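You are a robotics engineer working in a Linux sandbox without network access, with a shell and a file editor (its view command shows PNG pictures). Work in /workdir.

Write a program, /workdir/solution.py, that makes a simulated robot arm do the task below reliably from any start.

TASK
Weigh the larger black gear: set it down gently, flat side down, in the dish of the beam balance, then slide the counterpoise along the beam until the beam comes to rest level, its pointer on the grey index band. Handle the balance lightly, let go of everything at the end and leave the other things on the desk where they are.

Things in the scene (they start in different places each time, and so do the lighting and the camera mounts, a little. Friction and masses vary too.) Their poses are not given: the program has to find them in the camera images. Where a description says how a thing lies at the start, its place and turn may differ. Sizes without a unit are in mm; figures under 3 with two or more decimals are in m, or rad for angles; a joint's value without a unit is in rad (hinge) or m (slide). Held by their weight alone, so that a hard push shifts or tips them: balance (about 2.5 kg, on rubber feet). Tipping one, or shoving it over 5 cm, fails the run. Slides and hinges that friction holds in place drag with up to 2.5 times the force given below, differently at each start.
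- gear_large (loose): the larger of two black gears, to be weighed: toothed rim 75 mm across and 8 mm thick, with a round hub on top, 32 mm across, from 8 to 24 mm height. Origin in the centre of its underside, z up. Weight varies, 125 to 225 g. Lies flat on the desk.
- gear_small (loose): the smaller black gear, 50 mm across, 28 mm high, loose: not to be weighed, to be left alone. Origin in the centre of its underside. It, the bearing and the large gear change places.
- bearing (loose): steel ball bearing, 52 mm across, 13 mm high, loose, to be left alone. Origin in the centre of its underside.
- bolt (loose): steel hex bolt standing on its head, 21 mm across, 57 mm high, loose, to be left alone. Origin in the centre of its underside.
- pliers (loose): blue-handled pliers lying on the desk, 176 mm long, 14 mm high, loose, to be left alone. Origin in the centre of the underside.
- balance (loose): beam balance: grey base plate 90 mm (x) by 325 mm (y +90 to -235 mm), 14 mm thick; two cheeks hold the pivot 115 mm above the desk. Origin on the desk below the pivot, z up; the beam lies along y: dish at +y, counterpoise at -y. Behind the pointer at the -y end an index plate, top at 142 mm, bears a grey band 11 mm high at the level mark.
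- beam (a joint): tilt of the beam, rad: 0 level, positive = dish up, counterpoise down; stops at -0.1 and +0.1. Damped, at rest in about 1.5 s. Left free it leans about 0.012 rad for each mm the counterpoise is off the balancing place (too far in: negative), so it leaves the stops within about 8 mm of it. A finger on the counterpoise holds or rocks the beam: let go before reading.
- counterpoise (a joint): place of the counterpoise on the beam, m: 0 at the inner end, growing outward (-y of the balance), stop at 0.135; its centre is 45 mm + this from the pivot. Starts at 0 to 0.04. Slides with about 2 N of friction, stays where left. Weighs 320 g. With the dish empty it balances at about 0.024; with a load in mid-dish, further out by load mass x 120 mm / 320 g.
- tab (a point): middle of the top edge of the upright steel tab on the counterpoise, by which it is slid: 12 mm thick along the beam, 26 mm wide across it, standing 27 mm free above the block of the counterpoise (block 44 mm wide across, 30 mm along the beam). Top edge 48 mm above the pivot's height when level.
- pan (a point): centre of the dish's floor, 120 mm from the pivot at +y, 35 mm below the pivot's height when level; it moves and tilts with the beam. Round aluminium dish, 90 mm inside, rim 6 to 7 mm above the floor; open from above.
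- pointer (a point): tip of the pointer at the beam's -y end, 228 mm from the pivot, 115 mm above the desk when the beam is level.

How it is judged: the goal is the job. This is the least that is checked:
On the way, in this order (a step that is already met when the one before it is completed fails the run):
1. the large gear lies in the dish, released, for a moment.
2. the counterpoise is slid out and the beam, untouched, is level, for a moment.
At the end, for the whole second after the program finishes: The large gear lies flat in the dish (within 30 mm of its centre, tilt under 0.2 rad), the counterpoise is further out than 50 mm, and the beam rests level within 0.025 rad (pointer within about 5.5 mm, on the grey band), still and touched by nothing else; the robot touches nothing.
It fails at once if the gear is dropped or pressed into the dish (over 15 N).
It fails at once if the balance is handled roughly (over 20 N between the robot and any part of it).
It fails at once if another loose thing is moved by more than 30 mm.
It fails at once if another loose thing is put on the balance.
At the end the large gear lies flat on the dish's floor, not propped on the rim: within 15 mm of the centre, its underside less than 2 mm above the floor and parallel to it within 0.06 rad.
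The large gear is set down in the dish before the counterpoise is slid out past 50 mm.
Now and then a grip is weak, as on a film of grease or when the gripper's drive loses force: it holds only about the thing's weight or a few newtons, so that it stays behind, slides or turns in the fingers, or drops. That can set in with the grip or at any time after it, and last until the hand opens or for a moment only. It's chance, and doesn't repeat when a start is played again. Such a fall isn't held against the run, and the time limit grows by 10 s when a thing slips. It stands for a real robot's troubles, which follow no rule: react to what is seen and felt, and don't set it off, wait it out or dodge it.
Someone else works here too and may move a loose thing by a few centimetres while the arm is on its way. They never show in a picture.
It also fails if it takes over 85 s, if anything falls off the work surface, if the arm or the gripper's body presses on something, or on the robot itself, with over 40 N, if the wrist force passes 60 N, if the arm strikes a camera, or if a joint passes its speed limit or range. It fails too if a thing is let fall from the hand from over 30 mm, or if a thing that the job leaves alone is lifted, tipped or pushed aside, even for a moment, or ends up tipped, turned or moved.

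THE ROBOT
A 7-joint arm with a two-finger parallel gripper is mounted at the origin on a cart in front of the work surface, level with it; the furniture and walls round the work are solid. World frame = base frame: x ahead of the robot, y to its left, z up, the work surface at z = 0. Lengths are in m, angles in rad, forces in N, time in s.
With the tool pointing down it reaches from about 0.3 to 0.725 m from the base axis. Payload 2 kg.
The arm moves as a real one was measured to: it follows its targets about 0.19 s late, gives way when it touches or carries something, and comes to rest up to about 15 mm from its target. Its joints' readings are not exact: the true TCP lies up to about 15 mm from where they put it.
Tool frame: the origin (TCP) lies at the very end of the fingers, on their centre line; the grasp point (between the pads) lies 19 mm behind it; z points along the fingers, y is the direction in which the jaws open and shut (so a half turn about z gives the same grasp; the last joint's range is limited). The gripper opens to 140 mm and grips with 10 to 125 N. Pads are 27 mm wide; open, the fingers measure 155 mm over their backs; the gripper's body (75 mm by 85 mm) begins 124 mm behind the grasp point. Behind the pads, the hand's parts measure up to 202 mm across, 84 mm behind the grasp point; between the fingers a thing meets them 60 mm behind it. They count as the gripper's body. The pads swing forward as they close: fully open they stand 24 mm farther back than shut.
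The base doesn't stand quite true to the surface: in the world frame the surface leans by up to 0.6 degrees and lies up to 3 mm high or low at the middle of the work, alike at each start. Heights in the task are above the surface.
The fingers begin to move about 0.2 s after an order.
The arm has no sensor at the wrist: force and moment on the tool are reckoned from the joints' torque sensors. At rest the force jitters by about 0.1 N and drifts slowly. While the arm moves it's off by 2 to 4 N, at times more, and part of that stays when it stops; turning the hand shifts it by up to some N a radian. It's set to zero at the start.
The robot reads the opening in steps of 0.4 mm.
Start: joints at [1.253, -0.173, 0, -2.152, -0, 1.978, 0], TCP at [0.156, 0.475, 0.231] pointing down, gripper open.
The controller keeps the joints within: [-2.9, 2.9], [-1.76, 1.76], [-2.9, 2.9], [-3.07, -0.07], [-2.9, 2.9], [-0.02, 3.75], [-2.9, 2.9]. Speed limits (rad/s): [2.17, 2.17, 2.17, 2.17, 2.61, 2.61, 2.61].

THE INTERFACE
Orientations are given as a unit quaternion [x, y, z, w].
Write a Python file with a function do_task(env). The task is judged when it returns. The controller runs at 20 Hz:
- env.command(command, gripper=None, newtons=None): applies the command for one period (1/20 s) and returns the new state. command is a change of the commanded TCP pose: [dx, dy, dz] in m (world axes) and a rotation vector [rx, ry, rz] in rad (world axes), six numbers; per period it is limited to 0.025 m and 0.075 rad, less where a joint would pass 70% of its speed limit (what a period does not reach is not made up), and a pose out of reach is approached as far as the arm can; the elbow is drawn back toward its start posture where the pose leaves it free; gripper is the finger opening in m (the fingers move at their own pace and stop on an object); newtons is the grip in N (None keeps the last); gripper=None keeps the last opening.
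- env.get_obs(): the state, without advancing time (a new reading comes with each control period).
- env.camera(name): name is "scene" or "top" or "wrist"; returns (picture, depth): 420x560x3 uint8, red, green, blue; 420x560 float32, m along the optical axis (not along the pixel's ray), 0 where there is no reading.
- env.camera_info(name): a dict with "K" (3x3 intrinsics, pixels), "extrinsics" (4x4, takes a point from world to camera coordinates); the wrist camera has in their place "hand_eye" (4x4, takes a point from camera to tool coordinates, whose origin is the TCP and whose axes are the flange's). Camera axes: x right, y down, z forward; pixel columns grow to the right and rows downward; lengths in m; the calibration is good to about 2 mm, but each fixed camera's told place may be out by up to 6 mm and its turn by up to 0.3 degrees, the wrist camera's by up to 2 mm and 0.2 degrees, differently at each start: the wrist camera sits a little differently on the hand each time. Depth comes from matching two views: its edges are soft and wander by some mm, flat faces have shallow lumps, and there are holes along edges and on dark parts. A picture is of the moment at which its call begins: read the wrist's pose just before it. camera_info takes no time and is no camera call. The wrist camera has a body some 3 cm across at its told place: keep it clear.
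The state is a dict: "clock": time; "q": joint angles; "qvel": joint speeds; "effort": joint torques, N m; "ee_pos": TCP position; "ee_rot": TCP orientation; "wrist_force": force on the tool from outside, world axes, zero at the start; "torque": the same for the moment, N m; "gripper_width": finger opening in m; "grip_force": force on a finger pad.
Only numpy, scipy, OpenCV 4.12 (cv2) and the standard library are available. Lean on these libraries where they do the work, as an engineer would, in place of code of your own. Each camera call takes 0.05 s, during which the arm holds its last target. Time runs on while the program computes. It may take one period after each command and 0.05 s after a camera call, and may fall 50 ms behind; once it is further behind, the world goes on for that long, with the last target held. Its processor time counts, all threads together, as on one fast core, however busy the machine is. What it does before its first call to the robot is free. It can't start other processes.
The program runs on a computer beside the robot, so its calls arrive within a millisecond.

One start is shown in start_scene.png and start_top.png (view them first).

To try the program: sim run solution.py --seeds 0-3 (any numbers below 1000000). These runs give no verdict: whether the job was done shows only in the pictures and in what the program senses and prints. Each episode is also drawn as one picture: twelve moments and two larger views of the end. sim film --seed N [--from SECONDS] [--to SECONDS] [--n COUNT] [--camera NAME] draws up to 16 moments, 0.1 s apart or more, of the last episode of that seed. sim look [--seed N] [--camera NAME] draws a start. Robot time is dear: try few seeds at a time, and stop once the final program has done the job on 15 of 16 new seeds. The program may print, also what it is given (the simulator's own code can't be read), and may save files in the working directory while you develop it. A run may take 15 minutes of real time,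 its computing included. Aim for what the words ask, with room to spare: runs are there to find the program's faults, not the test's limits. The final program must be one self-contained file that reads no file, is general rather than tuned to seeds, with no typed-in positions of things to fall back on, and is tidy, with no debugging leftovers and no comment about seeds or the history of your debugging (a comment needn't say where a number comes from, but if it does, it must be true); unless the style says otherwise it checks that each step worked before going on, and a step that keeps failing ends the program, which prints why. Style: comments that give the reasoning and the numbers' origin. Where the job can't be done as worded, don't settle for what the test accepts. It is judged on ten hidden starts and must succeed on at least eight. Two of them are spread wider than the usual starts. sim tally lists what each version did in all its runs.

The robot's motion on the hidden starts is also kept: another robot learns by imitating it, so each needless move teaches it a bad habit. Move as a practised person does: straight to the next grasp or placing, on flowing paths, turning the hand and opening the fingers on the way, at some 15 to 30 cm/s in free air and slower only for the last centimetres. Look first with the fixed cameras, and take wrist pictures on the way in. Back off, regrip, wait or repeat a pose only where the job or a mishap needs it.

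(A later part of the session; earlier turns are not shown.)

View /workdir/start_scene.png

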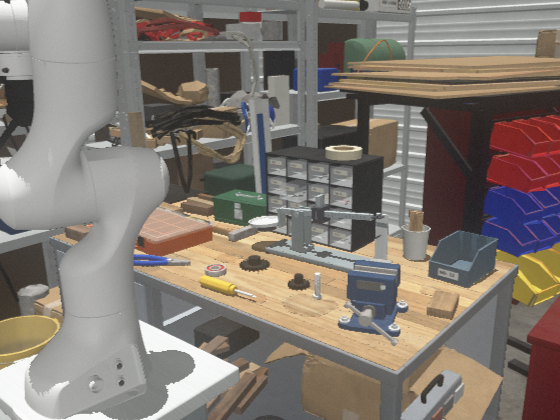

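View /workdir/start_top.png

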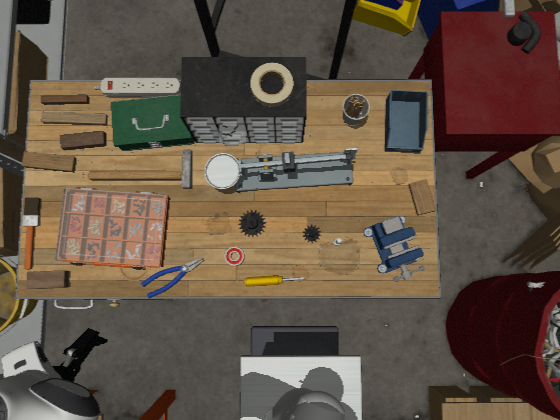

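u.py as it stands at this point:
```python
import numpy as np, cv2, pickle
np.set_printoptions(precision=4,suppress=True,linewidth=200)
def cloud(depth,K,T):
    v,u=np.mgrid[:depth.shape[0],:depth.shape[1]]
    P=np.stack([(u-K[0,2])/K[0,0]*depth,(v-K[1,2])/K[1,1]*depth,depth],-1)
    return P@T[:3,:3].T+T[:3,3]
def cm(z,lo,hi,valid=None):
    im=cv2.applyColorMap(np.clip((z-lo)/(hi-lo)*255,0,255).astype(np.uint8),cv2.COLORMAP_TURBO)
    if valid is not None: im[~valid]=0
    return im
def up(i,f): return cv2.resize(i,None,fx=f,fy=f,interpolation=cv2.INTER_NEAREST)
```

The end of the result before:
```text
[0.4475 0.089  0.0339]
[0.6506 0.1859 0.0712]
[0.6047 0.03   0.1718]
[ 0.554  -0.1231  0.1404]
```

```bash
cd /workdir; sed -i 's/\.47,\.13/.447,.089/g; s/\.64,\.22/.645,.186/g; s/\.595,\.04/.605,.03/; s/-\.26/-.29/g; s/(\.26)/(.29)/g' ex1.py; sim run ex1.py --seeds 0; python3 -c "
from u import *
log,pics=pickle.load(open('d/ex1.pk','rb'))
W=[p for p in pics if p['n']=='wrist'][1:]
print([p['tag'] for p in W])
rows=[np.hstack([p['im'][...,::-1],cm(p['d'],.1,.48,p['d']>0)]) for p in W[:6]]
cv2.imwrite('t.png',np.hstack([np.vstack(rows[:3]),np.vstack(rows[3:])]))
for o,p,q,g in log[::3]: print('%.2f'%o['clock'],p,(o['ee_pos']-p)*1000,o['wrist_force'].round(2),'%.4f'%o['gripper_width'])
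"
```

View /workdir/t.png

```text
seed 0: ran (23.9 s)
  peaks (forces smoothed over 0.04 s; joint_speed as a share of its limit): {'wrist_N': 1.58, 'joint_speed': 0.51}
seed 0 drawn, picture: /workdir/pics/film_2_0.png
1 run
['gear16', 'gear6', 'dish19', 'dish15', 'tab21', 'tab21b', 'tab21c']
0.15 [0.1564 0.4754 0.232 ] [-0.0156  0.0262  0.0044] [-0.03  0.08 -0.07] 0.1401
0.30 [0.1576 0.4739 0.2317] [-1.1721  1.563   0.2881] [-0.14 -0.05 -0.02] 0.1401
0.45 [0.1622 0.4678 0.2306] [-4.9607  7.3728  1.4218] [-0.39 -0.21 -0.35] 0.1052
0.60 [0.1716 0.4553 0.2283] [-9.929  17.7496  3.1148] [-0.8   0.34 -0.8 ] 0.0676
0.75 [0.1865 0.4354 0.2246] [-15.559   28.6133   3.6239] [-0.31  1.81 -0.71] 0.0598
0.90 [0.2068 0.4084 0.2195] [-22.0077  37.7721   4.6826] [-0.18  1.54 -0.55] 0.0598
1.05 [0.2318 0.3751 0.2133] [-27.7775  44.7174   6.79  ] [ 0.12  1.04 -0.9 ] 0.0598
1.20 [0.2605 0.3371 0.2062] [-30.8487  50.0493   8.8071] [ 1.32  1.43 -0.92] 0.0598
1.35 [0.2912 0.2961 0.1986] [-32.405   52.6517   9.8906] [ 0.94 -0.72 -0.33] 0.0598
1.50 [0.3226 0.2545 0.1908] [-32.9508  52.3312  10.25  ] [ 1.89  0.43 -0.87] 0.0598
1.65 [0.3528 0.2142 0.1833] [-32.5497  49.5102  10.1308] [ 4.32 -0.3  -1.69] 0.0598
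1.80 [0.3804 0.1776 0.1765] [-31.1625  44.6767   9.8261] [ 3.72 -2.42 -1.14] 0.0598
1.95 [0.404  0.1462 0.1707] [-29.7908  38.0236  10.9256] [ 4.2  -1.62 -1.12] 0.0598
2.10 [0.4225 0.1216 0.1661] [-27.6173  30.5027   9.7212] [ 2.95 -3.31 -1.47] 0.0598
2.25 [0.4356 0.1042 0.1628] [-24.3942  21.4005   6.4129] [ 2.55 -3.5  -0.75] 0.0598
2.40 [0.4433 0.094  0.1609] [-18.3894  11.8378   4.2456] [ 3.35 -3.69 -1.91] 0.0598
2.55 [0.4465 0.0897 0.1601] [-11.8726   3.0521   2.514 ] [ 4.21 -4.45 -0.99] 0.0598
2.70 [0.447 0.089 0.16 ] [-7.0331 -3.6861  1.0038] [ 4.3  -4.31 -1.22] 0.0598
2.85 [0.447 0.089 0.16 ] [-5.281  -5.9025  0.4807] [ 3.74 -4.46 -1.06] 0.0598
3.00 [0.447 0.089 0.16 ] [-5.1686 -5.3098  0.5946] [ 4.15 -4.35 -1.04] 0.0598
3.15 [0.447 0.089 0.16 ] [-5.2234 -4.9353  0.8501] [ 4.6  -4.36 -1.53] 0.0598
3.30 [0.447 0.089 0.16 ] [-5.2217 -5.0049  1.0092] [ 4.5  -4.32 -1.18] 0.0598
3.45 [0.447 0.089 0.16 ] [-5.261  -5.1017  1.0486] [ 4.29 -4.4  -1.08] 0.0598
3.65 [0.447  0.089  0.1591] [-5.33   -5.1498  1.8865] [ 4.1  -4.23 -1.09] 0.0598
3.80 [0.447  0.089  0.1496] [-4.9382 -5.0475 11.0509] [ 3.87 -4.51 -0.9 ] 0.0598
3.95 [0.447  0.089  0.1283] [-2.1145 -4.3762 28.5116] [ 3.34 -4.4   0.56] 0.0598
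4.10 [0.447  0.089  0.1007] [ 0.7939 -3.3378 40.2201] [ 3.77 -3.88  0.64] 0.0598
4.25 [0.447  0.089  0.0763] [ 0.9138 -2.8289 37.6657] [ 5.29 -4.43  0.4 ] 0.0598
4.40 [0.447  0.089  0.0627] [-0.5564 -3.1296 23.5776] [ 2.92 -4.64 -2.06] 0.0598
4.55 [0.447 0.089 0.06 ] [-1.7906 -3.8207  7.3737] [ 3.87 -4.5  -0.6 ] 0.0598
4.70 [0.447 0.089 0.06 ] [-1.9252 -4.1825  0.6015] [ 3.19 -4.15 -0.42] 0.0598
4.85 [0.447 0.089 0.06 ] [-1.713  -4.1816  0.3475] [ 3.23 -4.6   0.03] 0.0598
5.00 [0.447 0.089 0.06 ] [-1.5939 -4.216   0.415 ] [ 2.93 -4.35 -0.07] 0.0598
5.15 [0.447 0.089 0.06 ] [-1.5733 -4.1962  0.4594] [ 2.91 -4.42 -0.15] 0.0598
5.30 [0.447 0.089 0.06 ] [-1.5639 -4.1717  0.4902] [ 3.09 -4.35 -0.23] 0.0598
5.55 [0.447  0.089  0.0612] [-1.5352 -4.2077 -0.6628] [ 3.05 -4.64  0.11] 0.0598
5.70 [0.447  0.089  0.0745] [ -1.4773  -4.2506 -13.9023] [ 2.78 -4.46 -0.55] 0.0500
5.85 [0.447  0.089  0.1044] [  1.9986  -3.3821 -39.3263] [ 3.33 -3.76 -2.43] 0.0320
6.00 [0.447 0.089 0.143] [  4.5155  -2.3433 -57.6219] [ 4.26 -3.66 -2.83] 0.0320
6.15 [0.447  0.089  0.1772] [  6.4813  -1.2381 -54.1048] [ 4.7  -3.69 -1.44] 0.0320
6.30 [0.447  0.089  0.1963] [  7.6581  -0.5471 -32.2261] [ 3.83 -3.61 -0.21] 0.0320
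6.45 [0.447 0.089 0.2  ] [ 7.6337 -0.4366 -8.2759] [ 3.71 -4.1   0.98] 0.0320
6.60 [0.4495 0.0902 0.1999] [ 4.7752 -1.8184  0.074 ] [ 3.33 -4.45  0.1 ] 0.0320
6.75 [0.4637 0.0972 0.1992] [-9.4855 -8.7444  0.4144] [ 3.33 -3.99 -0.42] 0.0320
6.90 [0.4924 0.1112 0.1977] [-32.5887 -20.0068   2.4635] [ 1.77 -4.65  0.51] 0.0320
7.05 [0.5318 0.1305 0.1957] [-51.9547 -29.0883   7.1771] [ 1.69 -5.78 -0.59] 0.0320
7.20 [0.5741 0.1513 0.1936] [-59.0791 -32.7815  11.2421] [ 3.47 -3.7  -0.47] 0.0320
7.35 [0.6107 0.1692 0.1917] [-54.3729 -31.2343  11.5074] [ 3.63 -5.72 -0.06] 0.0320
7.50 [0.6347 0.1809 0.1905] [-39.7384 -25.237    8.0968] [ 5.17 -4.71  0.4 ] 0.0320
7.65 [0.6442 0.1856 0.19  ] [-19.802  -16.5744   2.6092] [ 5.34 -5.09 -0.6 ] 0.0320
7.80 [0.645 0.186 0.19 ] [-3.7768 -9.6108 -2.1476] [ 5.06 -4.48 -1.15] 0.0320
7.95 [0.645 0.186 0.19 ] [ 2.4195 -7.4073 -3.5743] [ 4.61 -5.42 -0.8 ] 0.0320
8.10 [0.645 0.186 0.19 ] [ 3.588  -7.0556 -2.0947] [ 4.64 -5.06 -0.37] 0.0320
8.25 [0.645 0.186 0.19 ] [ 3.9229 -6.8178 -0.9327] [ 4.21 -5.72 -0.22] 0.0320
8.40 [0.645 0.186 0.19 ] [ 3.8672 -6.5612 -0.8294] [ 4.08 -5.78 -0.42] 0.0320
8.55 [0.645 0.186 0.19 ] [ 3.7815 -6.3352 -0.8378] [ 4.07 -5.6  -0.43] 0.0320
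8.85 [0.645  0.186  0.1872] [ 3.7026 -6.0785  1.9358] [ 4.3  -5.71 -0.33] 0.0320
9.00 [0.645  0.186  0.1753] [ 3.5082 -6.0093 13.0841] [ 3.95 -6.01  0.41] 0.0320
9.15 [0.645  0.186  0.1599] [ 1.9598 -6.2213 22.2539] [ 4.12 -5.64  0.8 ] 0.0320
9.30 [0.645  0.186  0.1509] [-0.3238 -6.6998 17.5807] [ 4.07 -5.99  0.86] 0.0320
9.45 [0.645 0.186 0.15 ] [-0.761  -6.7243  5.1712] [ 3.54 -5.81 -1.25] 0.0320
9.60 [0.645 0.186 0.15 ] [-1.0717 -6.7395  0.488 ] [ 3.99 -6.29 -0.96] 0.0320
9.75 [0.645 0.186 0.15 ] [-0.8088 -6.5309  0.549 ] [ 3.7  -6.88 -0.51] 0.0320
9.90 [0.645 0.186 0.15 ] [-0.7627 -6.3664  0.5659] [ 3.8  -6.68 -0.37] 0.0320
10.05 [0.645 0.186 0.15 ] [-0.7856 -6.2405  0.5683] [ 3.67 -6.98 -0.48] 0.0320
10.20 [0.645 0.186 0.15 ] [-0.8129 -6.1383  0.5626] [ 3.84 -6.97 -0.3 ] 0.0320
10.40 [0.645  0.186  0.1542] [-0.8397 -6.0202 -3.5981] [ 3.84 -6.87 -0.34] 0.0320
10.55 [0.645  0.186  0.1721] [ -0.5642  -5.8771 -20.9175] [ 3.6  -6.76 -1.05] 0.0496
10.70 [0.645  0.186  0.1952] [  4.1477  -4.4613 -34.6386] [ 4.6  -6.03 -1.42] 0.0500
10.85 [0.645  0.186  0.2086] [  5.9473  -3.8625 -26.4855] [ 3.57 -5.21 -0.04] 0.0500
11.00 [0.645  0.1859 0.21  ] [ 6.4747 -3.4597 -6.9576] [ 4.39 -5.38 -1.07] 0.0500
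11.15 [0.6439 0.1815 0.21  ] [7.9099 1.0747 0.0899] [ 3.29 -5.99 -1.34] 0.0500
11.30 [0.64   0.1665 0.21  ] [11.8649 13.9232 -0.1365] [ 2.54 -5.35 -1.57] 0.0500
11.45 [0.6334 0.1406 0.21  ] [18.3746 30.0693 -1.8325] [ 3.74 -4.4  -1.38] 0.0500
11.60 [0.625 0.108 0.21 ] [21.7777 39.438  -3.6491] [ 3.74 -4.17 -0.24] 0.0500
11.75 [0.6166 0.0754 0.21  ] [21.2688 37.2609 -2.9015] [ 4.31 -5.98 -0.82] 0.0500
11.90 [0.61   0.0495 0.21  ] [18.6066 26.6857 -0.974 ] [ 5.58 -6.22 -1.02] 0.0500
12.05 [0.6061 0.0345 0.21  ] [13.3941 12.0589  0.0848] [ 3.48 -6.8  -1.4 ] 0.0500
12.20 [0.605  0.0301 0.21  ] [ 7.4128 -1.0343  0.2942] [ 3.9  -6.17 -1.06] 0.0500
12.35 [0.605 0.03  0.21 ] [ 3.6347 -6.1637  0.1533] [ 3.21 -5.06 -0.42] 0.0500
12.50 [0.605 0.03  0.21 ] [ 2.4743 -6.05   -0.1977] [ 3.81 -4.93 -0.35] 0.0500
12.65 [0.605 0.03  0.21 ] [ 2.3267 -5.7094 -0.5729] [ 3.8  -4.87 -0.36] 0.0500
12.80 [0.605 0.03  0.21 ] [ 2.2724 -5.1305 -0.6718] [ 4.01 -4.62 -0.41] 0.0500
12.95 [0.605 0.03  0.21 ] [ 2.264  -4.5759 -0.6828] [ 3.82 -5.2  -0.47] 0.0500
13.20 [0.605 0.03  0.21 ] [ 2.2703 -4.3542 -0.7172] [ 4.16 -5.23 -0.16] 0.0500
13.35 [0.6047 0.0289 0.21  ] [ 2.5968 -3.3247 -0.7291] [ 3.94 -5.41 -0.19] 0.0500
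13.50 [0.6035 0.025  0.21  ] [ 3.6778  0.013  -0.8045] [ 3.75 -4.93 -0.26] 0.0158
13.65 [0.6014 0.0179 0.21  ] [ 5.1857  4.2283 -0.9759] [ 3.77 -5.39 -0.87] 0.0141
13.80 [0.5985 0.0084 0.21  ] [ 6.5559  7.618  -1.097 ] [ 4.55 -5.08 -0.56] 0.0141
13.95 [ 0.5954 -0.0023  0.21  ] [ 7.3473  9.3372 -1.0824] [ 2.54 -4.58 -0.25] 0.0141
14.10 [ 0.5923 -0.0125  0.21  ] [ 7.3235  9.1228 -0.9665] [ 3.24 -4.76 -0.1 ] 0.0141
14.25 [ 0.5899 -0.0205  0.21  ] [ 6.5038  6.9869 -0.8141] [ 3.38 -5.01 -0.12] 0.0141
14.40 [ 0.5885 -0.0255  0.21  ] [ 5.1261  3.3714 -0.6704] [ 3.86 -6.29 -0.47] 0.0141
14.55 [ 0.5879 -0.0273  0.21  ] [ 3.6108 -0.2827 -0.5911] [ 3.23 -6.34 -0.44] 0.0141
14.70 [ 0.5878 -0.0275  0.21  ] [ 2.5519 -2.5395 -0.5583] [ 3.79 -6.24 -1.03] 0.0141
14.85 [ 0.5878 -0.0275  0.21  ] [ 2.1983 -2.8954 -0.5972] [ 3.78 -6.12 -1.06] 0.0141
15.00 [ 0.5878 -0.0275  0.21  ] [ 2.1472 -2.9088 -0.6818] [ 3.78 -6.   -1.24] 0.0141
15.15 [ 0.5878 -0.0275  0.21  ] [ 2.1259 -3.1106 -0.7156] [ 3.37 -6.09 -1.12] 0.0141
15.30 [ 0.5878 -0.0275  0.21  ] [ 2.1209 -3.3111 -0.7197] [ 3.77 -6.23 -1.02] 0.0141
15.45 [ 0.5878 -0.0275  0.21  ] [ 2.124  -3.2821 -0.733 ] [ 3.75 -6.1  -0.95] 0.0141
15.70 [ 0.5877 -0.0279  0.21  ] [ 2.251  -2.7787 -0.7463] [ 3.62 -6.29 -0.93] 0.0141
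15.85 [ 0.5876 -0.0285  0.21  ] [ 2.3959 -2.333  -0.7611] [ 3.53 -6.14 -0.92] 0.0141
16.00 [ 0.5874 -0.029   0.21  ] [ 2.4507 -2.2627 -0.7865] [ 3.69 -5.89 -0.94] 0.0141
16.15 [ 0.5872 -0.0296  0.21  ] [ 2.463  -2.2975 -0.7861] [ 3.45 -5.88 -1.1 ] 0.0141
16.30 [ 0.587  -0.0302  0.21  ] [ 2.463  -2.2648 -0.7742] [ 3.57 -5.92 -1.  ] 0.0141
16.45 [ 0.5869 -0.0308  0.21  ] [ 2.4631 -2.1938 -0.7697] [ 3.45 -5.71 -1.04] 0.0141
16.60 [ 0.5867 -0.0313  0.21  ] [ 2.4652 -2.1196 -0.7701] [ 3.64 -5.62 -0.77] 0.0141
16.75 [ 0.5865 -0.0319  0.21  ] [ 2.468  -2.0596 -0.7703] [ 3.27 -5.22 -1.12] 0.0141
16.90 [ 0.5864 -0.0325  0.21  ] [ 2.4684 -2.0188 -0.7724] [ 3.85 -5.48 -1.14] 0.0141
17.05 [ 0.5862 -0.0331  0.21  ] [ 2.469  -1.9703 -0.7734] [ 3.75 -5.76 -0.96] 0.0141
17.20 [ 0.586  -0.0336  0.21  ] [ 2.472  -1.9215 -0.7742] [ 3.73 -5.77 -0.93] 0.0141
17.35 [ 0.5858 -0.0342  0.21  ] [ 2.4724 -1.8792 -0.7743] [ 3.81 -5.89 -1.16] 0.0141
17.50 [ 0.5857 -0.0348  0.21  ] [ 2.4746 -1.8378 -0.7728] [ 3.44 -6.56 -1.27] 0.0141
17.65 [ 0.5856 -0.035   0.21  ] [ 2.3607 -2.1818 -0.7727] [ 3.28 -6.65 -1.95] 0.0141
17.80 [ 0.5858 -0.0344  0.21  ] [ 2.0723 -3.0825 -0.7636] [ 3.07 -5.96 -1.64] 0.0141
17.95 [ 0.586  -0.0338  0.21  ] [ 1.9461 -3.224  -0.7541] [ 3.3  -6.23 -1.71] 0.0141
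18.10 [ 0.5861 -0.0332  0.21  ] [ 1.8416 -3.0437 -0.7543] [ 3.65 -6.45 -1.29] 0.0141
18.25 [ 0.5863 -0.0327  0.21  ] [ 1.7356 -2.9609 -0.7527] [ 3.35 -6.6  -1.36] 0.0141
18.40 [ 0.5865 -0.0321  0.21  ] [ 1.6203 -2.9757 -0.7475] [ 3.76 -7.   -1.58] 0.0141
18.55 [ 0.5866 -0.0315  0.21  ] [ 1.5002 -3.0063 -0.7487] [ 3.76 -6.93 -1.02] 0.0141
18.70 [ 0.5868 -0.0309  0.21  ] [ 1.3835 -3.0039 -0.753 ] [ 3.68 -7.03 -1.29] 0.0141
18.85 [ 0.587  -0.0304  0.21  ] [ 1.2658 -3.0091 -0.7443] [ 3.59 -7.15 -1.24] 0.0141
19.00 [ 0.5872 -0.0298  0.21  ] [ 1.1472 -3.0198 -0.746 ] [ 3.68 -7.6  -1.27] 0.0141
19.15 [ 0.5873 -0.0292  0.21  ] [ 1.0315 -3.0285 -0.7385] [ 4.29 -7.3  -1.34] 0.0141
19.30 [ 0.5875 -0.0286  0.21  ] [ 0.9128 -3.0443 -0.7344] [ 3.74 -7.05 -1.43] 0.0141
19.45 [ 0.5877 -0.0281  0.21  ] [ 0.7898 -3.0596 -0.7365] [ 3.73 -7.14 -1.45] 0.0141
19.60 [ 0.5878 -0.0275  0.21  ] [ 0.6681 -3.0771 -0.7309] [ 4.29 -6.73 -1.28] 0.0141
19.75 [ 0.588  -0.0269  0.21  ] [ 0.5489 -3.1047 -0.7241] [ 4.09 -6.72 -1.14] 0.0141
19.90 [ 0.5882 -0.0263  0.21  ] [ 0.4294 -3.1332 -0.7225] [ 3.94 -6.6  -1.04] 0.0141
20.05 [ 0.5884 -0.0258  0.21  ] [ 0.3058 -3.1743 -0.7174] [ 3.95 -6.46 -0.89] 0.0141
20.20 [ 0.5885 -0.0252  0.21  ] [ 0.1816 -3.2212 -0.7147] [ 4.29 -6.41 -0.74] 0.0141
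20.35 [ 0.5887 -0.0246  0.21  ] [ 0.055  -3.2764 -0.7157] [ 4.1  -6.56 -0.87] 0.0141
20.50 [ 0.5889 -0.024   0.21  ] [-0.0693 -3.3419 -0.7046] [ 4.66 -6.69 -1.06] 0.0141
20.65 [ 0.589  -0.0235  0.21  ] [-0.1963 -3.4087 -0.7059] [ 4.7  -6.56 -1.  ] 0.0141
20.80 [ 0.5892 -0.0229  0.21  ] [-0.3232 -3.4795 -0.7   ] [ 4.67 -6.53 -0.94] 0.0141
20.95 [ 0.5894 -0.0223  0.21  ] [-0.452  -3.5624 -0.6943] [ 4.46 -6.33 -0.93] 0.0141
21.10 [ 0.5896 -0.0217  0.21  ] [-0.579  -3.6427 -0.6943] [ 4.22 -6.4  -0.72] 0.0141
21.25 [ 0.5897 -0.0212  0.21  ] [-0.7073 -3.7285 -0.6903] [ 4.3  -6.48 -0.65] 0.0141
21.40 [ 0.5899 -0.0206  0.21  ] [-0.8354 -3.8253 -0.6826] [ 4.36 -6.1  -0.35] 0.0141
21.55 [ 0.5901 -0.02    0.21  ] [-0.9649 -3.9228 -0.6812] [ 4.05 -5.77 -0.76] 0.0141
21.70 [ 0.5901 -0.02    0.21  ] [-0.924  -3.4808 -0.67  ] [ 4.17 -6.03 -1.09] 0.0141
21.85 [ 0.5901 -0.02    0.21  ] [-0.9168 -3.3188 -0.6746] [ 4.49 -5.8  -0.84] 0.0363
22.00 [ 0.5901 -0.02    0.21  ] [-0.9035 -3.3238 -0.6727] [ 4.3  -5.72 -0.75] 0.0500
22.15 [ 0.5901 -0.02    0.21  ] [-0.9059 -3.3258 -0.6726] [ 4.14 -5.63 -0.92] 0.0500
22.30 [ 0.5901 -0.02    0.21  ] [-0.9026 -3.3209 -0.6684] [ 4.33 -5.61 -0.92] 0.0500
22.45 [ 0.5901 -0.02    0.21  ] [-0.9046 -3.3251 -0.6739] [ 4.39 -5.71 -0.84] 0.0500
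```

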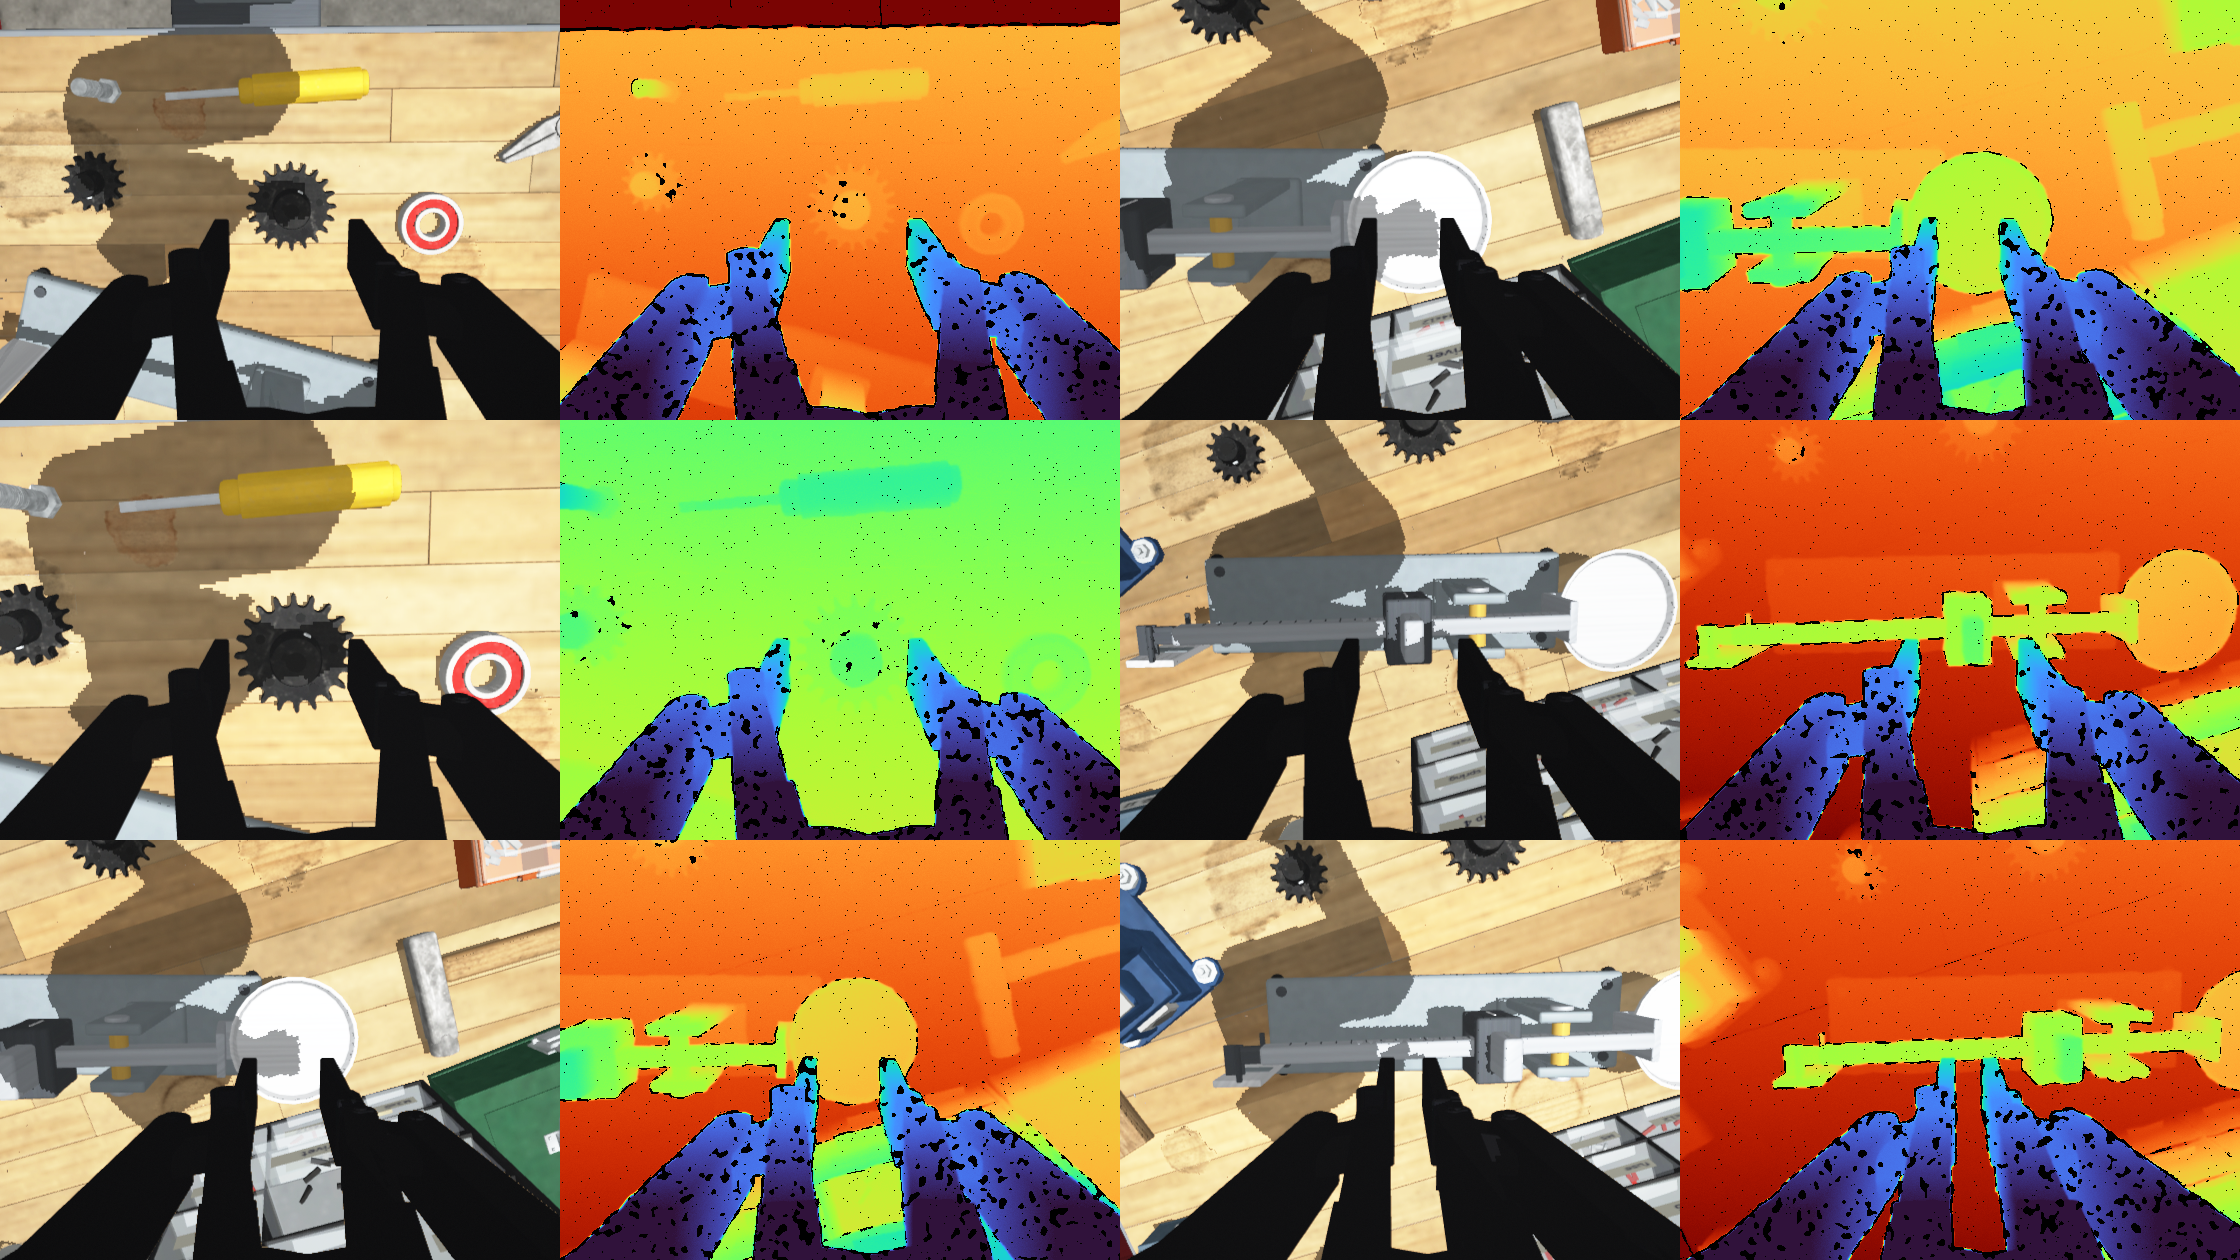

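```bash
cd /workdir; cat >> u.py <<'E'
from scipy.spatial.transform import Rotation as Rot
def pose(o):
    T=np.eye(4);T[:3,:3]=Rot.from_quat(o['ee_rot']).as_matrix();T[:3,3]=o['ee_pos'];return T
def wcloud(p):
    T=pose(p['obs'])@p['info']['hand_eye'] if p['n']=='wrist' else np.linalg.inv(p['info']['extrinsics'])
    return cloud(p['d'],p['info']['K'],T)
def scat(a,b,ra,rb,s=4000,c=None,grid=.01):
    W=int((ra[1]-ra[0])*s);H=int((rb[1]-rb[0])*s);im=np.full((H,W,3),255,np.uint8)
    for x in np.arange(np.ceil(ra[0]/grid),ra[1]/grid):
        u=int((x*grid-ra[0])*s);cv2.line(im,(u,0),(u,H),(220,220,220));cv2.putText(im,'%d'%round(x*grid*1000),(u-10,H-3),0,.33,(0,0,0))
    for x in np.arange(np.ceil(rb[0]/grid),rb[1]/grid):
        u=H-1-int((x*grid-rb[0])*s);cv2.line(im,(0,u),(W,u),(220,220,220));cv2.putText(im,'%d'%round(x*grid*1000),(0,u),0,.33,(0,0,0))
    u=((a-ra[0])*s).astype(int);v=H-1-((b-rb[0])*s).astype(int);k=(u>=0)&(u<W-1)&(v>=0)&(v<H-1)
    for du in (0,1):
        for dv in (0,1): im[v[k]+dv,u[k]+du]=(0,0,200) if c is None else c[k]
    return im
E
cat > a1.py <<'E'
from u import *
log,pics=pickle.load(open('d/ex1.pk','rb'))
W={p['tag']:p for p in pics if p['n']=='wrist'}
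def plane(P):
    k=np.abs(P[:,2])<.02
    for t in (.01,.004,.002,.002):
        A=np.c_[P[k,:2],np.ones(k.sum())];c=np.linalg.lstsq(A,P[k,2],rcond=None)[0]
        r=P[:,2]-P[:,:2]@c[:2]-c[2];k=np.abs(r)<t
    return c,r,r[k].std()
for t,p in W.items():
    if t=='start':continue
    P=wcloud(p)[p['d']>0];c,r,s=plane(P);print(t,c,s,c@np.r_[p['obs']['ee_pos'][:2],1],Rot.from_quat(p['obs']['ee_rot']).as_matrix()[:,2])
out=[]
for t in ('tab21','tab21c'):
  p=W[t];P=wcloud(p)[p['d']>0];col=p['im'][p['d']>0][:,::-1];c,r,s=plane(P);P[:,2]=r
  k=(np.abs(P[:,2]-.135)<.02)&(P[:,1]>-.1)&(P[:,1]<-.02)&(P[:,0]<.65)
  l=np.polyfit(P[k,1],P[k,0],1);yaw=-np.arctan(l[0]);print(yaw)
  Q=(P-[np.polyval(l,.08),.08,0])@Rot.from_euler('z',yaw).as_matrix()
  k=(np.abs(Q[:,0])<.055)&(Q[:,2]<.2)
  cc=cm(Q[k,0][None],-.03,.03)[0]
  out.append(scat(Q[k,1],Q[k,2],(-.26,.19),(-.01,.19),c=cc))
  if t=='tab21':
    k=(Q[:,2]>.01)&(Q[:,2]<.2)
    o=np.argsort(Q[k,2]);out.append(scat(Q[k,1][o],Q[k,0][o],(-.26,.19),(-.06,.06),c=cm(Q[k,2][o][None],.06,.18)[0]))
cv2.imwrite('t.png',np.vstack(out))
out=[]
for t in ('start','gear16','dish19','tab21b'):
  p=W[t];P=cloud(p['d'],p['info']['K'],p['info']['hand_eye'])[p['d']>0];k=P[:,2]<.02
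  out.append(np.hstack([scat(P[k,1],-P[k,2],(-.11,.11),(-.02,.16),s=3000,c=cm(P[k,0][None],-.03,.03)[0]),scat(P[k,0],-P[k,2],(-.05,.05),(-.02,.16),s=3000)]))
cv2.imwrite('t2.png',np.vstack([np.hstack(out[:2]),np.hstack(out[2:])]))
cv2.imwrite('t3.png',up(W['tab21c']['im'][100:300,:,::-1],3))
E
python3 a1.py
```

View /workdir/t.png

View /workdir/t2.png

View /workdir/pics/film_2_0.png

```text
gear16 [ 0.0135 -0.0078  0.0027] 0.0007831515070385636 0.008054854386049115 [-0.0081 -0.0135 -0.9999]
gear6 [ 0.0129 -0.0067  0.0023] 0.0007183196257021622 0.00748333025204789 [-0.0125 -0.0181 -0.9998]
dish19 [ 0.0141 -0.0094  0.0014] 0.0008056471604831511 0.008804274998912936 [ 0.0192 -0.0094 -0.9998]
dish15 [ 0.0137 -0.0087  0.0013] 0.0007792874407571621 0.008518565077079538 [-0.0109 -0.0177 -0.9998]
tab21 [ 0.012  -0.0122  0.0017] 0.0008208662299489681 0.008723576592392325 [-0.0174 -0.0203 -0.9996]
tab21b [ 0.0114 -0.0134  0.0016] 0.0008192494220933145 0.008760781524246655 [-0.0196 -0.0139 -0.9997]
tab21c [ 0.0116 -0.0134  0.0016] 0.0008166647518432248 0.008720731950944093 [-0.0177 -0.0072 -0.9998]
-0.2779387561458369
-0.2788939558453345
```

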